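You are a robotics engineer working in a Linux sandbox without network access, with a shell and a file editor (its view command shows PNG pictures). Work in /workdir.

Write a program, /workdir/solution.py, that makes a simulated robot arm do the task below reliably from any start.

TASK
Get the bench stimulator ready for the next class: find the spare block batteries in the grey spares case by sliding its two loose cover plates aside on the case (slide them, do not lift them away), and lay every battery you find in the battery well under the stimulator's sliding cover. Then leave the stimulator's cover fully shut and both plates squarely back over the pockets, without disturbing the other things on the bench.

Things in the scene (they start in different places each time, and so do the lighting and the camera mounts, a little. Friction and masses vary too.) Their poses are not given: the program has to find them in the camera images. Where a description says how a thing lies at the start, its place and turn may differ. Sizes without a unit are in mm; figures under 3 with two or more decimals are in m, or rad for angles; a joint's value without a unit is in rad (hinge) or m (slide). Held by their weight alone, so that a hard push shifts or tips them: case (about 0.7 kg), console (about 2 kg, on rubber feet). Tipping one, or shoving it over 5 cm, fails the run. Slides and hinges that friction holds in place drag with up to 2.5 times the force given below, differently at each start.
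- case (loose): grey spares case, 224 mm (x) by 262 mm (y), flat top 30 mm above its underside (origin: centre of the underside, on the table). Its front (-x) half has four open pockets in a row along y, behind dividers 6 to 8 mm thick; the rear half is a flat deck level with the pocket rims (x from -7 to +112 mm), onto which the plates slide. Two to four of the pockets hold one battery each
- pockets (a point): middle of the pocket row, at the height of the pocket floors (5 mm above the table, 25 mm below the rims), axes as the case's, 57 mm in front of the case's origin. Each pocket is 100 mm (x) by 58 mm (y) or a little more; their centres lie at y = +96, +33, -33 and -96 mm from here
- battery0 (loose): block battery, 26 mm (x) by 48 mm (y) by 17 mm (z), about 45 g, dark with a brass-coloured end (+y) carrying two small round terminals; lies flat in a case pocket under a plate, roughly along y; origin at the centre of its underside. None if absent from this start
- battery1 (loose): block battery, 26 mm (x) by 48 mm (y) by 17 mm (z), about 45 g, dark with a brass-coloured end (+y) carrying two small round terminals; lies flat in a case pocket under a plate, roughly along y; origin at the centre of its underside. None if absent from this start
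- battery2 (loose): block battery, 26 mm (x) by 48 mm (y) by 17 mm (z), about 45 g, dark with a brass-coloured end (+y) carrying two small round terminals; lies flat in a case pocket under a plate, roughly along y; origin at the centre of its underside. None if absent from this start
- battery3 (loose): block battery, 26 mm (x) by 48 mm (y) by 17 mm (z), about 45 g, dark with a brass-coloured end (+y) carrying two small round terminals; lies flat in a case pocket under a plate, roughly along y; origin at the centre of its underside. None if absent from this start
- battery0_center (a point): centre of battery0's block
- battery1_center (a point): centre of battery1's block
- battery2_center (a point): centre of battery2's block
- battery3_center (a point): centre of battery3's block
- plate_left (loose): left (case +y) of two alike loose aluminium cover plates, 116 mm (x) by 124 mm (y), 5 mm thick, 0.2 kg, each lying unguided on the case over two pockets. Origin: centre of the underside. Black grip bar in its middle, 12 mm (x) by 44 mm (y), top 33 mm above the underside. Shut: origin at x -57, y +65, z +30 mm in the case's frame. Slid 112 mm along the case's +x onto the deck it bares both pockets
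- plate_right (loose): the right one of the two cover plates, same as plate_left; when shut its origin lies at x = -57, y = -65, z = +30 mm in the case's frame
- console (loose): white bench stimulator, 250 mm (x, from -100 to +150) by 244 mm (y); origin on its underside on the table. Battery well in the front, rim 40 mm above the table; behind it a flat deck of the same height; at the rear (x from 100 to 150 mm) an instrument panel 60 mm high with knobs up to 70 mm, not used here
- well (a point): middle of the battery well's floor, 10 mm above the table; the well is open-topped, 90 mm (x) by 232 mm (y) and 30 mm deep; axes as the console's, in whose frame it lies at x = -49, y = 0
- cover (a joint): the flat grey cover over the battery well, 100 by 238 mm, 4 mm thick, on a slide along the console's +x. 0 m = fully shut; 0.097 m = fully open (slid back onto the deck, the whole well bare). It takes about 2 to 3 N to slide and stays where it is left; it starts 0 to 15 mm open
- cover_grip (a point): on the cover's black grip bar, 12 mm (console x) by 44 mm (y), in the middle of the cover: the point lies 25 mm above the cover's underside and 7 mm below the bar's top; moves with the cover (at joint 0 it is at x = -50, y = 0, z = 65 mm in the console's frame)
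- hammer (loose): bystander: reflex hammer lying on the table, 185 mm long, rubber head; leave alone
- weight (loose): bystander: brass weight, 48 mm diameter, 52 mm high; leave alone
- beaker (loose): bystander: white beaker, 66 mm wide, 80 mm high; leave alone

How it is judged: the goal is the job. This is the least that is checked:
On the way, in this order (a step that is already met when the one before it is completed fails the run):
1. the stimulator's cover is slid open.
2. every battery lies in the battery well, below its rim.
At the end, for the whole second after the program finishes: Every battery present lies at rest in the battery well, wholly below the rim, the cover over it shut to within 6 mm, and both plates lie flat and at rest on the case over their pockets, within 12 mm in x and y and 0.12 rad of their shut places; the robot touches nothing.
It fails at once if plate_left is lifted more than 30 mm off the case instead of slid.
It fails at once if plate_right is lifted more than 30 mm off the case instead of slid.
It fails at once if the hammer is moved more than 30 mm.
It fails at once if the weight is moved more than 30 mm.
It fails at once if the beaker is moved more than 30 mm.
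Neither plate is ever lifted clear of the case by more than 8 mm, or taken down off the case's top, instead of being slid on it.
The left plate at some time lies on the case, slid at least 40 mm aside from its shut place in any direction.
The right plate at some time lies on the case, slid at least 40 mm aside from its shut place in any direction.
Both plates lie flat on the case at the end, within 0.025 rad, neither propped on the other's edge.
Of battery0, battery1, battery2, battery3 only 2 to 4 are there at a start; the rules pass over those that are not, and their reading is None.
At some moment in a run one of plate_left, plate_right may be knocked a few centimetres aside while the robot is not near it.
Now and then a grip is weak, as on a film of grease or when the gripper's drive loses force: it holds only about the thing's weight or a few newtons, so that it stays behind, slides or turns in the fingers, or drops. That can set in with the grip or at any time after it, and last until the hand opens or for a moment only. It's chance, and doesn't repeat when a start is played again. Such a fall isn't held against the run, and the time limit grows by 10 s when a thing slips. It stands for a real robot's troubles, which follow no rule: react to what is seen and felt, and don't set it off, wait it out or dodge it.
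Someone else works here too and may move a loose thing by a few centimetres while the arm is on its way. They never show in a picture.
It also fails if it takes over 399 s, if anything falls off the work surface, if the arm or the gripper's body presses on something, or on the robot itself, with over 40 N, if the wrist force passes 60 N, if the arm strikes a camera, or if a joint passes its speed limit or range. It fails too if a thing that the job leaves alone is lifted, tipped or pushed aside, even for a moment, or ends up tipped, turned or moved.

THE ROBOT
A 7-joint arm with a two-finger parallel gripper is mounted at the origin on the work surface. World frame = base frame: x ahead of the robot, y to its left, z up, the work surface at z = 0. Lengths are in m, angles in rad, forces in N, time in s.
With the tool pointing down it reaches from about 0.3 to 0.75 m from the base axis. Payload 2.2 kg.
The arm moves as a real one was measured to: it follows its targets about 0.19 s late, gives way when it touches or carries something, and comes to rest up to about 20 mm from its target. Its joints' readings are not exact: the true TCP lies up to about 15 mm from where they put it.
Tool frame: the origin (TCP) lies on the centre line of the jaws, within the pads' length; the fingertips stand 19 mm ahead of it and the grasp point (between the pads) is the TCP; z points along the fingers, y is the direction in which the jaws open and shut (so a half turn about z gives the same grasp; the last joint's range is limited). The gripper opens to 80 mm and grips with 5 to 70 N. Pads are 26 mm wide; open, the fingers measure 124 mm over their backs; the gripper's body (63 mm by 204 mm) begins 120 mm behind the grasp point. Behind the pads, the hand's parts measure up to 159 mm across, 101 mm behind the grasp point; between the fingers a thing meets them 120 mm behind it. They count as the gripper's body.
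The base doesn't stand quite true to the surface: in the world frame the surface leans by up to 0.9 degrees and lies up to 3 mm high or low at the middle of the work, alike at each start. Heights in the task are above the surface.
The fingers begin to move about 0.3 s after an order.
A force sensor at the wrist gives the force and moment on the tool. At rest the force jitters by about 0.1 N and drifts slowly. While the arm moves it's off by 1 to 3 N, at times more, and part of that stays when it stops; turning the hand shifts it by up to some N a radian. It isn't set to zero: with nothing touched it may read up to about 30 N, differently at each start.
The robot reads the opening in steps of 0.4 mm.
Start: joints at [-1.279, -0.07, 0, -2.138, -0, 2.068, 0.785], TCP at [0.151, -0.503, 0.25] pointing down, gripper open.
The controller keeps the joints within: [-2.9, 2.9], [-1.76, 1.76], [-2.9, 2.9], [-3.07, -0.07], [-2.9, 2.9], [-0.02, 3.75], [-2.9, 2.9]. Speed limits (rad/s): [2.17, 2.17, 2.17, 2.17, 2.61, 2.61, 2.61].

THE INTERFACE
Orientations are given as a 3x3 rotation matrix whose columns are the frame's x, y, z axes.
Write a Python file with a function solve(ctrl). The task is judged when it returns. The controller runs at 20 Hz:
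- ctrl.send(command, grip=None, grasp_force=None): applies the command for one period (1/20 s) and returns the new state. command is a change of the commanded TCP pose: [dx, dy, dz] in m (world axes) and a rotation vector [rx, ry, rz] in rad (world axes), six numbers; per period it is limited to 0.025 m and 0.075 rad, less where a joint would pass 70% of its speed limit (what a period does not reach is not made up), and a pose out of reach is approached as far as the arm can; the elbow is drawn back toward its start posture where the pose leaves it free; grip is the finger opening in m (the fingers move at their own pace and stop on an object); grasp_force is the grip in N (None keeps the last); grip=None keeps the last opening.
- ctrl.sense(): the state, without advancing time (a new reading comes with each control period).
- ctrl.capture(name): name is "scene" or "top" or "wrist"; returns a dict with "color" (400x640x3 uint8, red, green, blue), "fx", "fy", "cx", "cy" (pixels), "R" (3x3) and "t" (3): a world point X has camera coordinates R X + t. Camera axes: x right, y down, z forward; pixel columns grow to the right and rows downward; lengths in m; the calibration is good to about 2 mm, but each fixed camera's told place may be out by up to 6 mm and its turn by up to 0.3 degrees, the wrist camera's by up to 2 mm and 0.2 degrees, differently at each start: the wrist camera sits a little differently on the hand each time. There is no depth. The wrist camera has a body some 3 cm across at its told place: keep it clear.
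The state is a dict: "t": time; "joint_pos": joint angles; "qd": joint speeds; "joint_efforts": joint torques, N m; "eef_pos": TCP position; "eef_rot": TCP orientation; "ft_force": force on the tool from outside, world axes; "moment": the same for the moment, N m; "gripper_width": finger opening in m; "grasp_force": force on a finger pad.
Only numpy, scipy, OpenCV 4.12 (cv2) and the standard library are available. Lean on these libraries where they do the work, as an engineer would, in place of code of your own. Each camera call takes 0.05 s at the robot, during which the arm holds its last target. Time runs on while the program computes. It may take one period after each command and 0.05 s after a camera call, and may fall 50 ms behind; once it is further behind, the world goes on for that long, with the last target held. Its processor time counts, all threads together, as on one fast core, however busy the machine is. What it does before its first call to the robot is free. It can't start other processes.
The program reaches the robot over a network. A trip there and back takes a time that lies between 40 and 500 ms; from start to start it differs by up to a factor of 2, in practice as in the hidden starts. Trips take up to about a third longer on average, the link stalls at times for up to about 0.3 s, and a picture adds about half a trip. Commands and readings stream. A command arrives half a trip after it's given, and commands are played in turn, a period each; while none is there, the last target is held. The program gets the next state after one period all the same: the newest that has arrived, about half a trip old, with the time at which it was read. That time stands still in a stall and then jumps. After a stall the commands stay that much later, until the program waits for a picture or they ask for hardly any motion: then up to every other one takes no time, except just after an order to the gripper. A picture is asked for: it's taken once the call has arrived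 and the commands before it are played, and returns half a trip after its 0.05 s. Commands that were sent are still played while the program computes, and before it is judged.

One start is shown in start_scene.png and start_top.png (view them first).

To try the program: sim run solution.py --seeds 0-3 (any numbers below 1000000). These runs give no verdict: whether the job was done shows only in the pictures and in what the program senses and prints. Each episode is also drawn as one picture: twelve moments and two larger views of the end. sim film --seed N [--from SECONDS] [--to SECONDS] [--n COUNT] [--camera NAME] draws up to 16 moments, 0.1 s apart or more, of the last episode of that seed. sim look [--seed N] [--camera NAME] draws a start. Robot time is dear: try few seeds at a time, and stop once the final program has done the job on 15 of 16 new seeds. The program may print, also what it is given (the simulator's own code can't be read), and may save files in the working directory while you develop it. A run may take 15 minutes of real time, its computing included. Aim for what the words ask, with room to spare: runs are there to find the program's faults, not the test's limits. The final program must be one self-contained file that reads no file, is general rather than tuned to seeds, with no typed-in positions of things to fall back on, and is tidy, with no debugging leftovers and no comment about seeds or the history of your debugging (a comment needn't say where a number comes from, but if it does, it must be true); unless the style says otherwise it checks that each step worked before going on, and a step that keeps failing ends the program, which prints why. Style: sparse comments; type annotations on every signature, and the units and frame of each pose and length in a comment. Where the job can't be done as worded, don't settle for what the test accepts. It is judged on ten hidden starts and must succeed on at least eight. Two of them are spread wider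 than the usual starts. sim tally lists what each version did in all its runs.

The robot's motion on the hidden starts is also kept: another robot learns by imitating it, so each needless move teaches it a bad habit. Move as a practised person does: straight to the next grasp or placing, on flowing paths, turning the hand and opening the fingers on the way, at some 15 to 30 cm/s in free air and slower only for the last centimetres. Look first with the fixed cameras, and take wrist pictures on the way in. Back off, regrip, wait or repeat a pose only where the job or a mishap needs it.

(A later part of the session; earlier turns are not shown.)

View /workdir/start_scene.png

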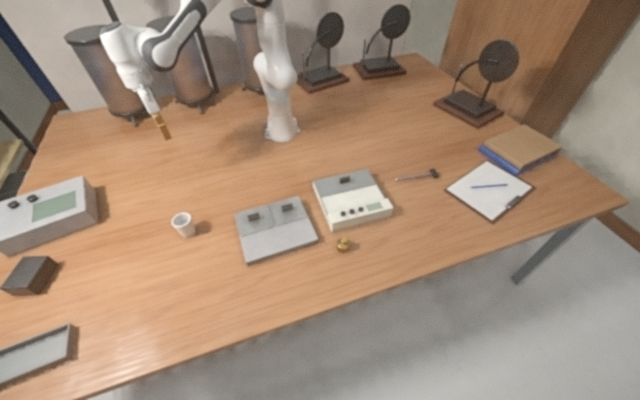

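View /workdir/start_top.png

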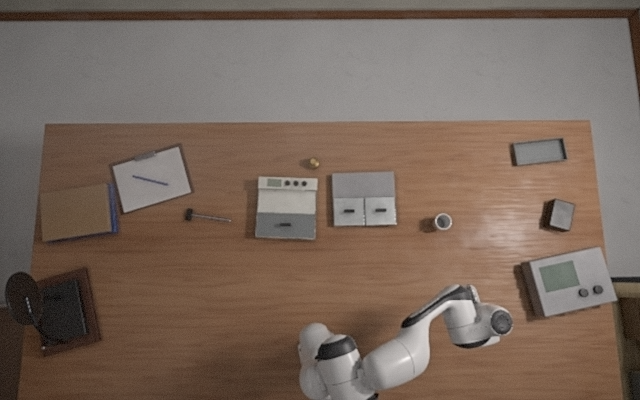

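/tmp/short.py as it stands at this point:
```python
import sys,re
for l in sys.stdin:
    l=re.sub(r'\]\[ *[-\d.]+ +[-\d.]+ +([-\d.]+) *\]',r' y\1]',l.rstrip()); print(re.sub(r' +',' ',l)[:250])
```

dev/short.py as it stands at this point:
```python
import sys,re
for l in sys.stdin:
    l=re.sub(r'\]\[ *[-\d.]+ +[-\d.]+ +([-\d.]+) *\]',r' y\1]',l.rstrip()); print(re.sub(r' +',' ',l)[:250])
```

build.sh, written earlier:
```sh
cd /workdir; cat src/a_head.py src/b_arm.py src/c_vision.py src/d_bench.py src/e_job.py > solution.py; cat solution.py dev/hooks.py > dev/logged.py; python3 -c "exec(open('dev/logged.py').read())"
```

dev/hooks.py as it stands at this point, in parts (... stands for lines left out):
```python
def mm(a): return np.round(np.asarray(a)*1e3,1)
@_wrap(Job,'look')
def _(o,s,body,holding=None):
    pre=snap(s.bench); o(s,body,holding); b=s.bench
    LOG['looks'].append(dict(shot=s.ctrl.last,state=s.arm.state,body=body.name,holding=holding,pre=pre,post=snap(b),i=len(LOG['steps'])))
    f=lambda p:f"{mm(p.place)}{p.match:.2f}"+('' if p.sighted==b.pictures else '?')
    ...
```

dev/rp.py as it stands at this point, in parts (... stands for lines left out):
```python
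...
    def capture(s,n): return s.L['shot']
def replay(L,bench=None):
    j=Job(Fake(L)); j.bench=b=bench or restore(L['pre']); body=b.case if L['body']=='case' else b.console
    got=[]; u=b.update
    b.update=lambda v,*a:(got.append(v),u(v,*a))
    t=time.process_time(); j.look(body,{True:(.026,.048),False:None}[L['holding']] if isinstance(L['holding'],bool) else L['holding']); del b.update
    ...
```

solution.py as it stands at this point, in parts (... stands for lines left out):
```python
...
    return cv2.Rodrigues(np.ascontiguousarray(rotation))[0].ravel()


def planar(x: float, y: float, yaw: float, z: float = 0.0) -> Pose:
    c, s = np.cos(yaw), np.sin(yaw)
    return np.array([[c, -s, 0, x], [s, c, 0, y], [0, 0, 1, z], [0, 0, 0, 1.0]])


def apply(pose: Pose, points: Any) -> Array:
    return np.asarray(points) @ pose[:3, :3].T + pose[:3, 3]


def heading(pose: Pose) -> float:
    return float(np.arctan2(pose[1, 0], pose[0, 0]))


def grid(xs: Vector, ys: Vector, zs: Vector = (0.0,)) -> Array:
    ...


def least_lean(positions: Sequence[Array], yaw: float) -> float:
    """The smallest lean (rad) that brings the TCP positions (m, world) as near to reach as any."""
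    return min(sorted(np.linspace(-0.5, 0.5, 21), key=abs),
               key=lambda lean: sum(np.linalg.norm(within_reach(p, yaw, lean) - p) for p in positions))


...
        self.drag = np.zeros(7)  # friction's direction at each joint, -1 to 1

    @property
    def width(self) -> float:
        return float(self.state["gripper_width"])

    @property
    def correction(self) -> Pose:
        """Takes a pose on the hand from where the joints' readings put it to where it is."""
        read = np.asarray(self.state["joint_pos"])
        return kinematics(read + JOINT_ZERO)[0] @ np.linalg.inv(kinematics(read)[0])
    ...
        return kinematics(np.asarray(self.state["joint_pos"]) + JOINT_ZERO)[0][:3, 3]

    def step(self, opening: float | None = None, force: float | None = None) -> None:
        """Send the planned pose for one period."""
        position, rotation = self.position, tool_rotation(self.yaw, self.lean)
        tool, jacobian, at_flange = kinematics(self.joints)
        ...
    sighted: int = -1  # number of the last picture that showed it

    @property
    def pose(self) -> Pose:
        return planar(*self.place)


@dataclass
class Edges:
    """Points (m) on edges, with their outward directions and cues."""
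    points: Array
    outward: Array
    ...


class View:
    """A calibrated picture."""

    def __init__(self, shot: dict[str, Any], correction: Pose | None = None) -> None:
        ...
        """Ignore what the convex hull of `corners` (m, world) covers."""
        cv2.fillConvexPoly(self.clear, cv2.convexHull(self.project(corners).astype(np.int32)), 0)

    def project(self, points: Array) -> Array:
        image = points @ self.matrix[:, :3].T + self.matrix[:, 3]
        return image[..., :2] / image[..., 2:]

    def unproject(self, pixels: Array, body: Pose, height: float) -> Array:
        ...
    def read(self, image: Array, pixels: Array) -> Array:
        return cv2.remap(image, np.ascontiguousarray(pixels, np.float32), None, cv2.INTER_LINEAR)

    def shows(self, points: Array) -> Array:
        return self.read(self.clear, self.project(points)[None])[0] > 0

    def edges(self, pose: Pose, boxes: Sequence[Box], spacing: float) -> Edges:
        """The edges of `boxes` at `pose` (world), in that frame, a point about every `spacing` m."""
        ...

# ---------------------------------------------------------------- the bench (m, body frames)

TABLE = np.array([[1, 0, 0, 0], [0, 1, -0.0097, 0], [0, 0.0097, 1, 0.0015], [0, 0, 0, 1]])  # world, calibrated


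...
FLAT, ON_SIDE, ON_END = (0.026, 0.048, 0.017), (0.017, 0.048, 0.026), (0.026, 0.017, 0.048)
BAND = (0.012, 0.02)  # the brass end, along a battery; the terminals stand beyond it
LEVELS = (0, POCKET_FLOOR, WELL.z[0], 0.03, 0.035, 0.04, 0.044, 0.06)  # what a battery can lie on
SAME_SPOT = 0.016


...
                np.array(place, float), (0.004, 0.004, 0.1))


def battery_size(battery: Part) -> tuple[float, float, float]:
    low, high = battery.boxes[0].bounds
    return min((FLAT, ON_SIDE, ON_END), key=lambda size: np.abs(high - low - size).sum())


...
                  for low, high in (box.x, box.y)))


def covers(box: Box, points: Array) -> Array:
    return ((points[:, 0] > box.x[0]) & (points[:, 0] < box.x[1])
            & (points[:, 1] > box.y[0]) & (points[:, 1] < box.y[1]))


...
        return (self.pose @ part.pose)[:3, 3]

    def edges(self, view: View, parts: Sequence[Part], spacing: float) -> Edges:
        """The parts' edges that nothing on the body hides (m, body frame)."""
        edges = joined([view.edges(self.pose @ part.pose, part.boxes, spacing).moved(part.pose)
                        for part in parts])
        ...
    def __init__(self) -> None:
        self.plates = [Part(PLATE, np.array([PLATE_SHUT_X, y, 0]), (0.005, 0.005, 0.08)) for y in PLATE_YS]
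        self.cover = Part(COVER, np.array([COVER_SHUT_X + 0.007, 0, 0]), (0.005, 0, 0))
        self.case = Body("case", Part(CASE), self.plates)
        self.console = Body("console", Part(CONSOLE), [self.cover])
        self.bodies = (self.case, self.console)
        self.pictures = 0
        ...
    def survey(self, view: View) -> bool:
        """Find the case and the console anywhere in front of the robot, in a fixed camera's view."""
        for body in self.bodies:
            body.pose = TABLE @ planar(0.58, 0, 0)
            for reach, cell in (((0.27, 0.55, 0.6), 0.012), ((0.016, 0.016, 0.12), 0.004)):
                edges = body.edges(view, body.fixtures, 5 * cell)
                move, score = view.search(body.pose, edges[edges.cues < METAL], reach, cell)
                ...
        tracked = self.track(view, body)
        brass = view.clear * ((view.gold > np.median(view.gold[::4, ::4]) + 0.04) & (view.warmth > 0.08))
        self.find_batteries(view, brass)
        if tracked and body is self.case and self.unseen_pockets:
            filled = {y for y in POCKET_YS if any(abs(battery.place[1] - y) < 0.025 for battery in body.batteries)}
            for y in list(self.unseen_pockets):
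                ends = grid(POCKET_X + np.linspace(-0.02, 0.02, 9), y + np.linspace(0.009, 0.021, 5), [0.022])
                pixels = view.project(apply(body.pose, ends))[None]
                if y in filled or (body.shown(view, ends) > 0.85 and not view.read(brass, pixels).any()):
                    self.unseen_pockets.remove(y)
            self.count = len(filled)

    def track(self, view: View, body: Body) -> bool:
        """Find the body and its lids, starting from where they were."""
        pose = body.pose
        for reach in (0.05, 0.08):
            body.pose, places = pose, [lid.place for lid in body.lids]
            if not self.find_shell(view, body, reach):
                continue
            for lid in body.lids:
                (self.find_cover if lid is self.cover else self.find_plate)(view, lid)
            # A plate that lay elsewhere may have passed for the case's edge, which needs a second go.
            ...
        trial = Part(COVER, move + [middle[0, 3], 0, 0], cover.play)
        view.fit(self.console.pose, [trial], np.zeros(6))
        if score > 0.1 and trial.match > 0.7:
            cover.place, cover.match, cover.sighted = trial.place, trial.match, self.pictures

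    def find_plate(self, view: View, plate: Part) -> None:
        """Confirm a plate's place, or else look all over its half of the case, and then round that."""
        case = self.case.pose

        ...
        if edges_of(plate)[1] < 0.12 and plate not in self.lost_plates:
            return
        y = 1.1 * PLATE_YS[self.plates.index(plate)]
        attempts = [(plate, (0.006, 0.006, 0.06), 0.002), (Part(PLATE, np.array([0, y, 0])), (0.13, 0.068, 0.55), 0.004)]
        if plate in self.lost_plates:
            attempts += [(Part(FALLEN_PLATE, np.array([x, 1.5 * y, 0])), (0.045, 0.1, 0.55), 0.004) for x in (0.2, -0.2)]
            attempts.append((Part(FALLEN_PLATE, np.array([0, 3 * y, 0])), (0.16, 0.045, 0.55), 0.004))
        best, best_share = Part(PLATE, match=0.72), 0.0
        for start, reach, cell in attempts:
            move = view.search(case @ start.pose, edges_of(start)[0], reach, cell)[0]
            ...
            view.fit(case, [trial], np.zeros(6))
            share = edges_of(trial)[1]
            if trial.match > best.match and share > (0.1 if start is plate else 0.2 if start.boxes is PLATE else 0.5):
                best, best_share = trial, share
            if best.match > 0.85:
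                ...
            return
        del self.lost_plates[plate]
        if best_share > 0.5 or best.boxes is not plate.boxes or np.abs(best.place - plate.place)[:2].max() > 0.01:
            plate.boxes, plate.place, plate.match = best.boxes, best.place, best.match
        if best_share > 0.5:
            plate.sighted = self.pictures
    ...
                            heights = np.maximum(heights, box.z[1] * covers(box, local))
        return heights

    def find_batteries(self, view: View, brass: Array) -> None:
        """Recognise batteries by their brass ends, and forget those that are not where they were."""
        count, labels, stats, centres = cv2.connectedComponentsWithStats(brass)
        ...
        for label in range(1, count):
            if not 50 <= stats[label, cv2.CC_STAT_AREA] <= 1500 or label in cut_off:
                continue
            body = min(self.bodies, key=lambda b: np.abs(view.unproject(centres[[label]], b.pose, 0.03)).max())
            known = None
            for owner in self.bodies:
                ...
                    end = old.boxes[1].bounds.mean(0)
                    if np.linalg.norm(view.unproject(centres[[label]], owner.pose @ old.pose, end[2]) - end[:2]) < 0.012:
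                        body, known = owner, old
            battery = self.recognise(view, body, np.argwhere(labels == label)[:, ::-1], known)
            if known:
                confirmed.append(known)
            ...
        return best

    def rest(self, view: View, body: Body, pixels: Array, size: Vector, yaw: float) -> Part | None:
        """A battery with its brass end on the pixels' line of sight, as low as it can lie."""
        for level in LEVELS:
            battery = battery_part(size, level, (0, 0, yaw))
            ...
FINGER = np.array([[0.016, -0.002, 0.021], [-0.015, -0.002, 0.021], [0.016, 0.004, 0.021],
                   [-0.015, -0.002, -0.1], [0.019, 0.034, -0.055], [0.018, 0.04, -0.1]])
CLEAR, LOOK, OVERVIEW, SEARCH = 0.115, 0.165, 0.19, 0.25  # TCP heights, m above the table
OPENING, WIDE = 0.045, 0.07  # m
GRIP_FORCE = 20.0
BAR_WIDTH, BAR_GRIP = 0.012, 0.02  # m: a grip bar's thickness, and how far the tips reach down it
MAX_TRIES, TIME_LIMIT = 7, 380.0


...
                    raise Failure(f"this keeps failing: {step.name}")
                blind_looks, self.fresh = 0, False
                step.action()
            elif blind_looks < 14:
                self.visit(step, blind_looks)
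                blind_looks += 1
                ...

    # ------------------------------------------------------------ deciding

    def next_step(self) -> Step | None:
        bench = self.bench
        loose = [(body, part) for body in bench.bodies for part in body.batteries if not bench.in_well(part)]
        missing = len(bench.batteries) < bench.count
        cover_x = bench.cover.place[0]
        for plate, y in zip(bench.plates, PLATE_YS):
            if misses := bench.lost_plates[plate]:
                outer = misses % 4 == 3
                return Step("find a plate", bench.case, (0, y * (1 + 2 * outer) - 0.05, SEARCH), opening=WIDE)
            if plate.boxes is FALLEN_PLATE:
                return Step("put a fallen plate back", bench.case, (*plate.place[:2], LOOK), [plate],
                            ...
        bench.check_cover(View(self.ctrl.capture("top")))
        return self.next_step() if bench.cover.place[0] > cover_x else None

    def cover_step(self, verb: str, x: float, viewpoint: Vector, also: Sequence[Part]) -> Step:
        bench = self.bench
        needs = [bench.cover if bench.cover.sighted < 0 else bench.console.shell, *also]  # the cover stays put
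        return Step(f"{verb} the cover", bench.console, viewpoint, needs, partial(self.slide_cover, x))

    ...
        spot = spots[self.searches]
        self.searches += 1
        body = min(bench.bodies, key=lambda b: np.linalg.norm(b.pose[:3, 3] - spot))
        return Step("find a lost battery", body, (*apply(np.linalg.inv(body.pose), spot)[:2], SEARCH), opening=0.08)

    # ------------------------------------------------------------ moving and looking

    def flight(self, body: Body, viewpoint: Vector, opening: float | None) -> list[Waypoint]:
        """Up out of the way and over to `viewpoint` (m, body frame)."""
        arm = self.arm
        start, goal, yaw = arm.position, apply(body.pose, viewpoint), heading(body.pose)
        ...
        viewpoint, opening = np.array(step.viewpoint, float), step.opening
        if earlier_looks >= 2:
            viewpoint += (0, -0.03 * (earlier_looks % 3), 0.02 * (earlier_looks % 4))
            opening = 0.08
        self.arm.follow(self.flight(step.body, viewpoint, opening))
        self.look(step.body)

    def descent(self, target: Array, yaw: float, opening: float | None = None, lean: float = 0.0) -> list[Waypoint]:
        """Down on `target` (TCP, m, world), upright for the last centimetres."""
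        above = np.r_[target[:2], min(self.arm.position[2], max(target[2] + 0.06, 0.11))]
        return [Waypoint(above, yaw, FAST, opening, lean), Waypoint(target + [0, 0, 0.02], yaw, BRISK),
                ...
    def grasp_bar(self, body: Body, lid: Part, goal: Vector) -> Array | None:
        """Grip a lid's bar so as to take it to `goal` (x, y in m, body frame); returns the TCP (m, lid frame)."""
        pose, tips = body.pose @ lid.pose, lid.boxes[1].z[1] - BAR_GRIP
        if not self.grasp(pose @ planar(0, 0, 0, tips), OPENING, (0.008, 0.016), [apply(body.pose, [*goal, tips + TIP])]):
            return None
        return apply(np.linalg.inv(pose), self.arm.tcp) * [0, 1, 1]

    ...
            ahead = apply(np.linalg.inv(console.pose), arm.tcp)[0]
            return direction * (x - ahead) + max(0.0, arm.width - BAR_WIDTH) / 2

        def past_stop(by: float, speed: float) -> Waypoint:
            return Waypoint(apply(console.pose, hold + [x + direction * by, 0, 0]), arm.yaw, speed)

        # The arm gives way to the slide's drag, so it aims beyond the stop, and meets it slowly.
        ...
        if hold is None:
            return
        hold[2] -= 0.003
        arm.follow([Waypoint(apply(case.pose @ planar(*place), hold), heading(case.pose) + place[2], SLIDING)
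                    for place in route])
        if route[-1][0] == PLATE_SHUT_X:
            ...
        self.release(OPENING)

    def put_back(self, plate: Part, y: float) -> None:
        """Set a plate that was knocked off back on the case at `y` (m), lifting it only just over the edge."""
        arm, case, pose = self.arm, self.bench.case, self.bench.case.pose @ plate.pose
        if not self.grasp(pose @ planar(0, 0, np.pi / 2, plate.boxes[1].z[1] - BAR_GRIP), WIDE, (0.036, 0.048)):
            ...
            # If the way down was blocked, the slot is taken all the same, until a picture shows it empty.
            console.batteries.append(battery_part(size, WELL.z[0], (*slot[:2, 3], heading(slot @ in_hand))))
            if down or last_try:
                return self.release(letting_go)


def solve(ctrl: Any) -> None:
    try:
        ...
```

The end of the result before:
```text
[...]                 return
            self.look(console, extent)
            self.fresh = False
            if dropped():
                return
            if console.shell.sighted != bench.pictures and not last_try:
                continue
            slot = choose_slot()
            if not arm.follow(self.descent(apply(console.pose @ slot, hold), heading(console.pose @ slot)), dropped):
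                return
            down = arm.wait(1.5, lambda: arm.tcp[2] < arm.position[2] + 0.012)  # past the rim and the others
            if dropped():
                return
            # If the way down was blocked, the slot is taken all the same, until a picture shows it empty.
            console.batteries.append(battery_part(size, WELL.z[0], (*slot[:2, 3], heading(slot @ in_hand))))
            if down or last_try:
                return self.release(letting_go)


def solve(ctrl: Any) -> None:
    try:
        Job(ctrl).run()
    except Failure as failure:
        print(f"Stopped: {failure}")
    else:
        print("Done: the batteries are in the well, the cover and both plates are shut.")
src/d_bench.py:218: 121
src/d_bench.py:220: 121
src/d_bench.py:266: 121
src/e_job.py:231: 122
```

```bash
cd /workdir && export OMP_NUM_THREADS=1 && python3 - <<'E'
exec(open('dev/ed.py').read())
sub(H,'''def planar(x: float, y: float, yaw: float, z: float = 0.0) -> Pose:
''','''def planar(x: float, y: float, yaw: float, z: float = 0.0) -> Pose:
    """An upright pose (m, rad) in the frame that x, y and z are given in."""
''')
sub(H,'''def apply(pose: Pose, points: Any) -> Array:
''','''def apply(pose: Pose, points: Any) -> Array:
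    """Points (m) of the pose's own frame, in the frame that the pose is given in."""
''')
sub(H,'''def heading(pose: Pose) -> float:
''','''def heading(pose: Pose) -> float:
    """Direction (rad) of the pose's x axis, in the frame that the pose is given in."""
''')
sub(A,"key=lambda lean: sum(np.linalg.norm(within_reach(p, yaw, lean) - p) for p in positions))",
"key=lambda lean: 0.01 * abs(lean) + sum(np.linalg.norm(within_reach(p, yaw, lean) - p) for p in positions))")
sub(A,'''    return min(sorted(np.linspace(-0.5, 0.5, 21), key=abs),
               key=lambda lean: 0.01 * abs(lean) + sum(np.linalg.norm(within_reach(p, yaw, lean) - p) for p in positions))''',
'''    return min(np.arange(-10, 11) / 20, key=lambda lean: 0.01 * abs(lean) + sum(
        np.linalg.norm(within_reach(position, yaw, lean) - position) for position in positions))''')
sub(A,'"""The smallest lean (rad) that brings the TCP positions (m, world) as near to reach as any."""','"""The smallest lean (rad) that brings the TCP positions (m, world) within reach, or nearly."""')
sub(A,'''    def width(self) -> float:
''','''    def width(self) -> float:
        """Measured finger opening (m)."""
''')
sub(A,'"""Takes a pose on the hand from','"""Takes a pose (world) on the hand from')
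sub(A,'"""Send the planned pose for one period."""','"""Send the planned pose for one period, with a finger `opening` (m) and `force` (N) if given."""')
sub(V,'''    def pose(self) -> Pose:
''','''    def pose(self) -> Pose:
        """In its body's frame."""
''')
sub(V,'''    def project(self, points: Array) -> Array:
''','''    def project(self, points: Array) -> Array:
        """Pixels of `points` (m, world)."""
''')
sub(V,'''    def shows(self, points: Array) -> Array:
''','''    def shows(self, points: Array) -> Array:
        """Which of `points` (m, world) fall on the picture, clear of the hand."""
''')
sub(V,'"""A calibrated picture."""','"""A calibrated picture; `correction` (world) is applied to the camera\'s told pose."""')
sub(V,'"""Points (m) on edges, with their outward directions and cues."""','"""Points (m, in a frame named where they are used) on edges, with their outward directions and cues."""')
sub(B,"    name: str\n    shell","    shell")
sub(B,'Body("case", ','Body('); sub(B,'Body("console", ','Body(')
sub(B,'''def covers(box: Box, points: Array) -> Array:
''','''def covers(box: Box, points: Array) -> Array:
    """Which of `points` (m, the box's frame) lie over or under it."""
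''')
sub(B,"TABLE = np.array","WORK_MIDDLE, WORK_EXTENT = (0.58, 0, 0), (0.27, 0.55, 0.6)  # where to search: m, m, rad, world\nTABLE = np.array")
sub(B,"planar(0.58, 0, 0)","planar(*WORK_MIDDLE)"); sub(B,"(((0.27, 0.55, 0.6), 0.012)","((WORK_EXTENT, 0.012)")
sub(B,"cover.place, cover.match, cover.sighted = trial.place, trial.match, self.pictures","cover.place, cover.sighted = trial.place, self.pictures")
sub(B,"plate.boxes, plate.place, plate.match = best.boxes, best.place, best.match","plate.boxes, plate.place = best.boxes, best.place")
between(B,"        attempts = [(plate,","        best, best_share =",'''        attempts = [(plate, (0.006, 0.006, 0.06), 0.002),  # start, reach (m, m, rad) and cell (m)
                    (Part(PLATE, np.array([0, y, 0])), (0.13, 0.068, 0.55), 0.004)]
        if plate in self.lost_plates:
            attempts += [(Part(FALLEN_PLATE, np.array([0.2, 1.5 * y, 0])), (0.045, 0.1, 0.55), 0.004),
                         (Part(FALLEN_PLATE, np.array([-0.2, 1.5 * y, 0])), (0.045, 0.1, 0.55), 0.004),
                         (Part(FALLEN_PLATE, np.array([0, 3 * y, 0])), (0.16, 0.045, 0.55), 0.004)]
''')
sub(B,"look all over its half of the case, and then round that.","look all over its half of the case, then on the table round that.")
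between(B,'''            body = min(self.bodies, key=lambda b: np.abs(view.unproject(centres''',"            battery = self.recognise(",'''            body, known = self.owner(view, centres[label])
''')
sub(B,"    def find_batteries(",'''    def owner(self, view: View, pixel: Array) -> tuple[Body, Part | None]:
        """The known battery with its brass end at `pixel` and its body, or else just the nearest body."""
        for body in self.bodies:
            for battery in body.batteries:
                end = battery.boxes[1].bounds.mean(0)
                if np.linalg.norm(view.unproject(pixel[None], body.pose @ battery.pose, end[2]) - end[:2]) < 0.012:
                    return body, battery
        return min(self.bodies, key=lambda body: np.abs(view.unproject(pixel[None], body.pose, 0.03)).max()), None

    def find_batteries(''')
between(B,"        if tracked and body is self.case","    def track(",'''        if tracked and body is self.case and self.unseen_pockets:
            self.count_batteries(view, brass)

    def count_batteries(self, view: View, brass: Array) -> None:
        """Tick off the pockets that hold a battery or are seen to be empty."""
        case = self.case
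        filled = {y for y in POCKET_YS if any(abs(battery.place[1] - y) < 0.025 for battery in case.batteries)}
        for y in list(self.unseen_pockets):
            ends = grid(POCKET_X + np.linspace(-0.02, 0.02, 9), y + np.linspace(0.009, 0.021, 5), [0.022])
            pixels = view.project(apply(case.pose, ends))[None]
            if y in filled or (case.shown(view, ends) > 0.85 and not view.read(brass, pixels).any()):
                self.unseen_pockets.remove(y)
        self.count = len(filled)
        if not self.unseen_pockets and self.count < FEWEST_BATTERIES:
            self.unseen_pockets = set(POCKET_YS) - filled

''')
sub(B,"SAME_SPOT = 0.016","SAME_SPOT = 0.016  # two batteries cannot lie nearer\nFEWEST_BATTERIES = 2")
sub(B,'"""A battery with its brass end on the pixels\' line of sight, as low as it can lie."""','"""A battery of `size` (m) at `yaw` (rad, body frame), as low as it can lie with its end at the pixels."""')
sub(B,'''def battery_size(battery: Part) -> tuple[float, float, float]:
''','''def battery_size(battery: Part) -> tuple[float, float, float]:
    """Its extents (m) along its own axes, as it lies."""
''')
sub(B,'''"""The parts' edges that nothing on the body hides (m, body frame)."""''','''"""The parts' edges that nothing on the body hides (m, body frame), a point every `spacing` m."""''')
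sub(J,'''        if not self.grasp(pose @ planar(0, 0, 0, tips), OPENING, (0.008, 0.016), [apply(body.pose, [*goal, tips + TIP])]):
''','''        end = apply(body.pose, [*goal, tips + TIP])
        if not self.grasp(pose @ planar(0, 0, 0, tips), OPENING, (0.008, 0.016), [end]):
''')
sub(J,"heading(case.pose) + place[2], SLIDING)","arm.yaw + place[2] - plate.place[2], SLIDING)")
sub(J,"GRIP_FORCE = 20.0","GRIP_FORCE = 20.0  # N")
sub(J,"MAX_TRIES, TIME_LIMIT = 7, 380.0","MAX_TRIES, MAX_LOOKS, TIME_LIMIT = 7, 14, 380.0")
sub(J,"blind_looks < 14","blind_looks < MAX_LOOKS")
sub(J,"OPENING, WIDE = 0.045, 0.07  # m","OPENING, WIDE, WIDEST = 0.045, 0.07, 0.08  # of the fingers, m")
t=open(J).read().replace("SEARCH), opening=0.08)","SEARCH), opening=WIDEST)").replace("opening = 0.08\n","opening = WIDEST\n"); open(J,'w').write(t)
sub(J,'''        return Step("find a lost battery", body, (*apply(np.linalg.inv(body.pose), spot)[:2], SEARCH), opening=WIDEST)''',
'''        x, y, _ = apply(np.linalg.inv(body.pose), spot)
        return Step("find a lost battery", body, (x, y, SEARCH), opening=WIDEST)''')
sub(J,'''also: Sequence[Part]) -> Step:
''','''also: Sequence[Part]) -> Step:
        """Slide the cover to `x`, after a look from `viewpoint` (m, console frame)."""
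''')
sub(J,'''    def next_step(self) -> Step | None:
''','''    def next_step(self) -> Step | None:
        """What the bench's state calls for, so a step that did not work comes up again; None when done."""
''')
sub(J,"outer = misses % 4 == 3\n                return Step(\"find a plate\", bench.case, (0, y * (1 + 2 * outer) - 0.05, SEARCH), opening=WIDE)",
"lane = 3 * y if misses % 4 == 3 else y  # now and then look beside the case\n                return Step(\"find a plate\", bench.case, (0, lane - 0.05, SEARCH), opening=WIDE)")
sub(J,"Up out of the way and over to `viewpoint` (m, body frame).","Up out of the way and over to `viewpoint` (m, body frame), setting the fingers to `opening` (m).")
sub(J,'"""Down on `target` (TCP, m, world), upright for the last centimetres."""','"""Down on `target` (TCP, m, world), straight and slow for the last centimetres."""')
sub(J,"Set a plate that was knocked off back on the case at `y` (m), lifting it only just over the edge.","Set a plate that was knocked off back at `y` (m, case frame), lifting it only just over the edge.")
sub(J,"                return self.release(letting_go)\n","                self.release(letting_go)\n                return\n")
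sub(J,"        def past_stop(by: float, speed: float) -> Waypoint:\n","        def past_stop(by: float, speed: float) -> Waypoint:  # m, m/s\n")
sub('dev/hooks.py',"pre=snap(s.bench); o(s,body,holding); b=s.bench","pre=snap(s.bench); o(s,body,holding); b=s.bench; body.name='case' if body is b.case else 'console'")
sub('dev/rp.py',"    got=[]; u=b.update","    b.case.name='case'; b.console.name='console'; got=[]; u=b.update")
E
bash dev/build.sh; awk 'length>120{print FILENAME":"FNR": "length}' src/*.py; python3 -m pyflakes solution.py 2>&1 | head; python3 - <<'E'
import ast,re
src=open('/workdir/solution.py').read(); T=ast.parse(src)
for n in ast.walk(T):
    if isinstance(n,ast.FunctionDef):
        if n.returns is None or any(a.annotation is None and a.arg!='self' for a in n.args.args): print('unannotated',n.name)
names={n.id for n in ast.walk(T) if isinstance(n,ast.Name)}|{n.name for n in ast.walk(T) if isinstance(n,(ast.FunctionDef,ast.ClassDef))}|{a.name for n in ast.walk(T) if isinstance(n,ast.ImportFrom) for a in n.names}
print([x for x in names if len(re.findall(r'\b'+x+r'\b',src))==1 and (x.isupper() or x in {n.name for n in ast.walk(T) if isinstance(n,ast.FunctionDef)})], len(src.splitlines()))
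E
python3 dev/rp.py 23d | python3 dev/short.py | cut -c1-150 | tail -8; sed -n '/def crowding/,$p' src/d_bench.py; sed -n 1,72p src/d_bench.py
```

```text
['__getitem__'] 1249
23d 9 0.28 case [473.1 243.3 4.3 y-118.9]1.00 [50.7 65.5 0.8]0.00? [ 17.1 -123.8 -2.9]0.00 | [-66.5 -31.5 50.2]0.88@5-22 [-54.5 34.9 197.3]0.00?@5-22
23d 10 0.18 console [ 508.5 -205.1 0.9 y-86.3]1.00 [47.7 0. 0. ]0.00 | [-11.7 66.8 0.1]1.00@10-36 [ -51.4 67.6 3369.3]1.00@10-36 [-46. 13.7 111.2]1.00
23d 11 0.09 case [473.5 244.2 4.4 y-119.1]0.99 [50.9 64.9 -1.5]0.00 [ 17.1 -123.8 -2.9]0.00? | [-53.9 33.9 203.4]0.96@5-22
23d 12 0.09 console [ 508.5 -205.3 0.9 y-86.4]1.00 [47.7 0. 0. ]0.00 | [-11.7 66.8 0.1]0.00?@10-36 [ -51.4 67.6 3369.3]0.00?@10-36 [-46. 13.6 112. ]1.
23d 13 0.10 console [ 508.5 -205.3 1. y-86.3]1.00 [47.7 0. 0. ]0.00 | [-11.7 66.8 0.1]0.00?@10-36 [ -51.4 67.6 3369.3]0.00?@10-36 [-45.9 13.6 112.3]0.
23d 14 0.07 case [473.4 243.6 4.5 y-119.]1.00 [50.9 64.9 -1.5]0.00? [ 17.2 -124. -3.8]0.00 |
23d 15 0.06 case [473. 244.3 4.6 y-119.2]1.00 [51.6 64.9 -0.7]0.00 [-57. -65. 0.]0.00? |
23d 16 0.07 case [473.7 244.2 4.7 y-119.2]1.00 [-56.3 66. -1.7]0.00 [-55.4 -66.1 -4. ]0.00 |
    def crowding(self, body: Body, battery: Part, margin: float, without: Sequence[Part],
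                 shift: Vector = (0, 0, 0)) -> float:
        """The share of a battery's base, widened by `margin` and moved by `shift` (m), that other things take."""
        box = battery.boxes[0]
        points = apply(battery.pose, footprint(box, margin) + shift)
        return float(np.mean(self.heights(body, points, without) > box.z[0] + 0.006))

    def in_well(self, battery: Part) -> bool:
        """Whether it lies on the well's floor; one that touches something and matches badly may be propped up."""
        low, high = battery.boxes[0].z
        margin = -0.004 if battery.match > 0.8 else 0.001
        return (battery in self.console.batteries and low == WELL.z[0] and high < WELL.z[1]
                and self.crowding(self.console, battery, margin, [battery, self.cover]) == 0)

    def way_out(self, body: Body, battery: Part) -> Array:
        """The shift (m, the battery's frame) that gives it the most room without running it into anything."""
        crowding = partial(self.crowding, body, battery, without=[battery])
        shifts = [far * np.array([np.sin(angle), np.cos(angle), 0])
                  for far, angle in product((0.032, 0.022, 0.012, 0.005), np.arange(16) * np.pi / 8)]
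        return min(shifts, key=lambda shift: sum(20 * crowding(0, shift=share * shift) for share in (0.5, 1))
                   + sum(crowding(margin, shift=shift) for margin in (0.008, 0.016, 0.024)))

    def lowest_tips(self, body: Body, hand: Pose, opening: float, without: Sequence[Part] = ()) -> float:
        """How low (m) the tapered fingers can go at `hand` (body frame; the jaws open along its x)."""
        out = np.arange(0.001, opening / 2 + 0.03, 0.002)  # from the middle, as nothing else may be gripped
        points = grid(np.r_[out, -out], np.linspace(-0.016, 0.016, 9))
        rise = np.clip(abs(points[:, 0]) - opening / 2 - 0.005, 0, None) / 0.53
        return float(np.max(self.heights(body, apply(hand, points), without) - rise))

    def plan_grasp(self, body: Body, battery: Part, without: Sequence[Part] = ()) -> tuple[Pose, float] | None:
        """The hand's pose at the fingertips (body frame) and its opening (m)."""
        box, without = battery.boxes[0], [battery, *without]
        low, high = box.bounds
        covered = self.heights(body, apply(battery.pose, footprint(box, -0.003)), without).max() > high[2]
        if covered or battery_size(battery) == ON_END:
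            return None
        square = product((0, np.pi / 2), (0.0095, 0.006, 0.004), (0, 0.007, -0.007), (0, 1, -1))
        askew = ((turn + skew, 0.004, along, 0) for skew in (0.2, -0.2, 0.4, -0.4, 0.6, -0.6)
                 for turn in (0, np.pi / 2) for along in (0, 0.004, -0.004))
        for turn, gap, along, side in (*square, *askew):
            hand = planar(0, 0, turn) @ planar(side * (gap - 0.004), along, 0)
            outline = apply(np.linalg.inv(hand), footprint(box, 0))
            opening = np.ptp(outline[abs(outline[:, 1]) < 0.015, 0]) + 2 * gap
            tips = max(self.lowest_tips(body, battery.pose @ hand, opening, without), low[2] - 0.008) + 0.003
            if tips < high[2] - 0.009:
                return battery.pose @ hand @ planar(0, 0, 0, tips), opening
        return None

    def free_slot(self, size: Vector, opening: float) -> Pose | None:
        """Where (console frame; jaws along its x) to let go the base of a thing of `size` (m) in the hand."""
        box = Box((-size[0] / 2, size[0] / 2), (-size[1] / 2, size[1] / 2), (0, 0))
        nudges = ((0, 0), (0, -0.002), (0, 0.002), (0, -0.004), (0, 0.004), (-0.005, 0), (-0.005, -0.004))
        in_row = [(WELL_X + dx, y + dy, 0) for y in SLOT_YS for dx, dy in nudges]
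        anywhere = [(WELL_X + dx, y, yaw) for yaw in (0, -np.pi / 2) for dx in (0, 0.012, -0.012, 0.022, -0.022)
                    for y in np.arange(0.098, -0.099, -0.004)]
        best = None
        for place in (*in_row, *anywhere):
            if self.heights(self.console, apply(planar(*place), footprint(box, 0.0039))).max() <= WELL.z[0]:
                height = max(WELL.z[0], self.lowest_tips(self.console, planar(*place), opening) - 0.003)
                if best is None or height < best[2, 3]:
                    best = planar(*place, height)
                if height == WELL.z[0]:
                    break
        return best

    def route(self, plate: Part, goal: Array) -> list[Array] | None:
        """Places (case frame) by which the plate gets to `goal` without pushing the other one."""
        other = self.plates[1 - self.plates.index(plate)]
        obstacle = apply(other.pose, footprint(PLATE[0], -0.002))
        for corner in ([], [np.r_[plate.place[0], goal[1:]]], [np.r_[goal[0], plate.place[1:]]]):
            stops = [plate.place, *corner, goal]
            places = np.vstack([np.linspace(a, b, 7)[1:] for a, b in zip(stops, stops[1:])])
            if not any(covers(PLATE[0], apply(np.linalg.inv(planar(*p)), obstacle)).any() for p in places):
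                return stops[1:]
        return None


# ---------------------------------------------------------------- the bench (m, body frames)

WORK_MIDDLE, WORK_EXTENT = (0.58, 0, 0), (0.27, 0.55, 0.6)  # where to search: m, m, rad, world
TABLE = np.array([[1, 0, 0, 0], [0, 1, -0.0097, 0], [0, 0.0097, 1, 0.0015], [0, 0, 0, 1]])  # world, calibrated


def grip_bar(low: float, high: float) -> list[Box]:
    """A black grip bar between two heights (m): its silhouette and its top face, inside the bevels."""
    x, y = (-0.0053, 0.0053), (-0.0212, 0.0212)
    return [Box(x, y, (low, high), DARK), Box(x, y, (high, high), solid=False)]


POCKET_X, POCKET_YS, POCKET_FLOOR = -0.057, (0.096, 0.033, -0.033, -0.096), 0.005
CASE = [Box((-0.112, 0.112), (-0.131, 0.131), (0, 0.03), GREY, solid=False),
        Box((-0.112, 0.112), (-0.131, 0.131), (0, POCKET_FLOOR), sides=()),
        *(Box(x, (-0.131, 0.131), (0, 0.03), sides=()) for x in ((-0.112, -0.107), (-0.007, 0.112))),
        *(Box((-0.107, -0.007), y, (0, 0.03), sides=())
          for y in ((-0.131, -0.125), (-0.067, -0.062), (-0.004, 0.004), (0.062, 0.067), (0.125, 0.131)))]
PLATE = [Box((-0.058, 0.058), (-0.062, 0.062), (0.03, 0.035), METAL), *grip_bar(0.035, 0.063)]
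FALLEN_PLATE = [Box((-0.058, 0.058), (-0.062, 0.062), (0, 0.005), METAL), *grip_bar(0.005, 0.033)]
PLATE_SHUT_X, PLATE_YS = -0.057, (0.065, -0.065)
PLATE_OPEN_X, PLATE_WIDE_X = 0.049, 0.057  # the further back, the sooner a knock sends it over the edge

WELL = Box((-0.094, -0.004), (-0.116, 0.116), (0.01, 0.04))
WELL_X, SLOT_YS = -0.049, (0.084, 0.028, -0.028, -0.084)
CONSOLE = [Box((-0.1, 0.1), (-0.122, 0.122), (0, 0.04), GREY, (FRONT,), solid=False),
           Box((-0.1, 0.1), (-0.1228, 0.1228), (0, 0.045), GREY, (LEFT, RIGHT), solid=False),
           Box((0.1, 0.15), (-0.122, 0.122), (0, 0.06), GREY, (BACK, LEFT, RIGHT)),
           Box((0.1095, 0.1437), (0.025, 0.085), (0.0605, 0.0605), TINT, solid=False),  # display
           *(Box(x, y, (0, top), sides=()) for x, y, top in (
               ((-0.1, 0.1), (-0.122, 0.122), 0.01), ((-0.1, -0.094), (-0.122, 0.122), 0.04),
               ((-0.004, 0.1), (-0.122, 0.122), 0.04), ((-0.1, 0.1), (-0.122, -0.116), 0.04),
               ((-0.1, 0.1), (0.116, 0.122), 0.04)))]
COVER = [Box((-0.05, 0.05), (-0.119, 0.119), (0.04, 0.044), sides=(BACK,)), *grip_bar(0.044, 0.072)]
COVER_SHUT_X, COVER_OPEN_X = -0.05, 0.047

FLAT, ON_SIDE, ON_END = (0.026, 0.048, 0.017), (0.017, 0.048, 0.026), (0.026, 0.017, 0.048)
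BAND = (0.012, 0.02)  # the brass end, along a battery; the terminals stand beyond it
LEVELS = (0, POCKET_FLOOR, WELL.z[0], 0.03, 0.035, 0.04, 0.044, 0.06)  # what a battery can lie on
SAME_SPOT = 0.016  # two batteries cannot lie nearer
FEWEST_BATTERIES = 2


def battery_part(size: Vector, level: float, place: Vector) -> Part:
    """A battery of `size` (m) resting at height `level` (m), at `place` in its body's frame."""
    x, y, top = size[0] / 2, size[1] / 2, level + size[2]
    band, sides = ((-y, y), SIDES) if size == ON_END else (BAND, (FRONT, BACK, RIGHT))
    return Part([Box((-x, x), (-y, y), (level, top), ANY, sides), Box((-x, x), band, (top, top), TINT, sides, False)],
                np.array(place, float), (0.004, 0.004, 0.1))


def battery_size(battery: Part) -> tuple[float, float, float]:
    """Its extents (m) along its own axes, as it lies."""
    low, high = battery.boxes[0].bounds
    return min((FLAT, ON_SIDE, ON_END), key=lambda size: np.abs(high - low - size).sum())


def moved(place: Array, move: Array) -> Array:
    """A place after a move (m, m, rad) in its own frame."""
    return np.r_[apply(planar(*place), [*move[:2], 0])[:2], place[2] + move[2]]


def footprint(box: Box, margin: float) -> Array:
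    """Points (m, the box's frame) over the box's base, widened by `margin` (m)."""
    return grid(*(np.linspace(low - margin, high + margin, 2 + int((high - low + 2 * margin) / 0.004))
                  for low, high in (box.x, box.y)))


def covers(box: Box, points: Array) -> Array:
    """Which of `points` (m, the box's frame) lie over or under it."""
    return ((points[:, 0] > box.x[0]) & (points[:, 0] < box.x[1])
```

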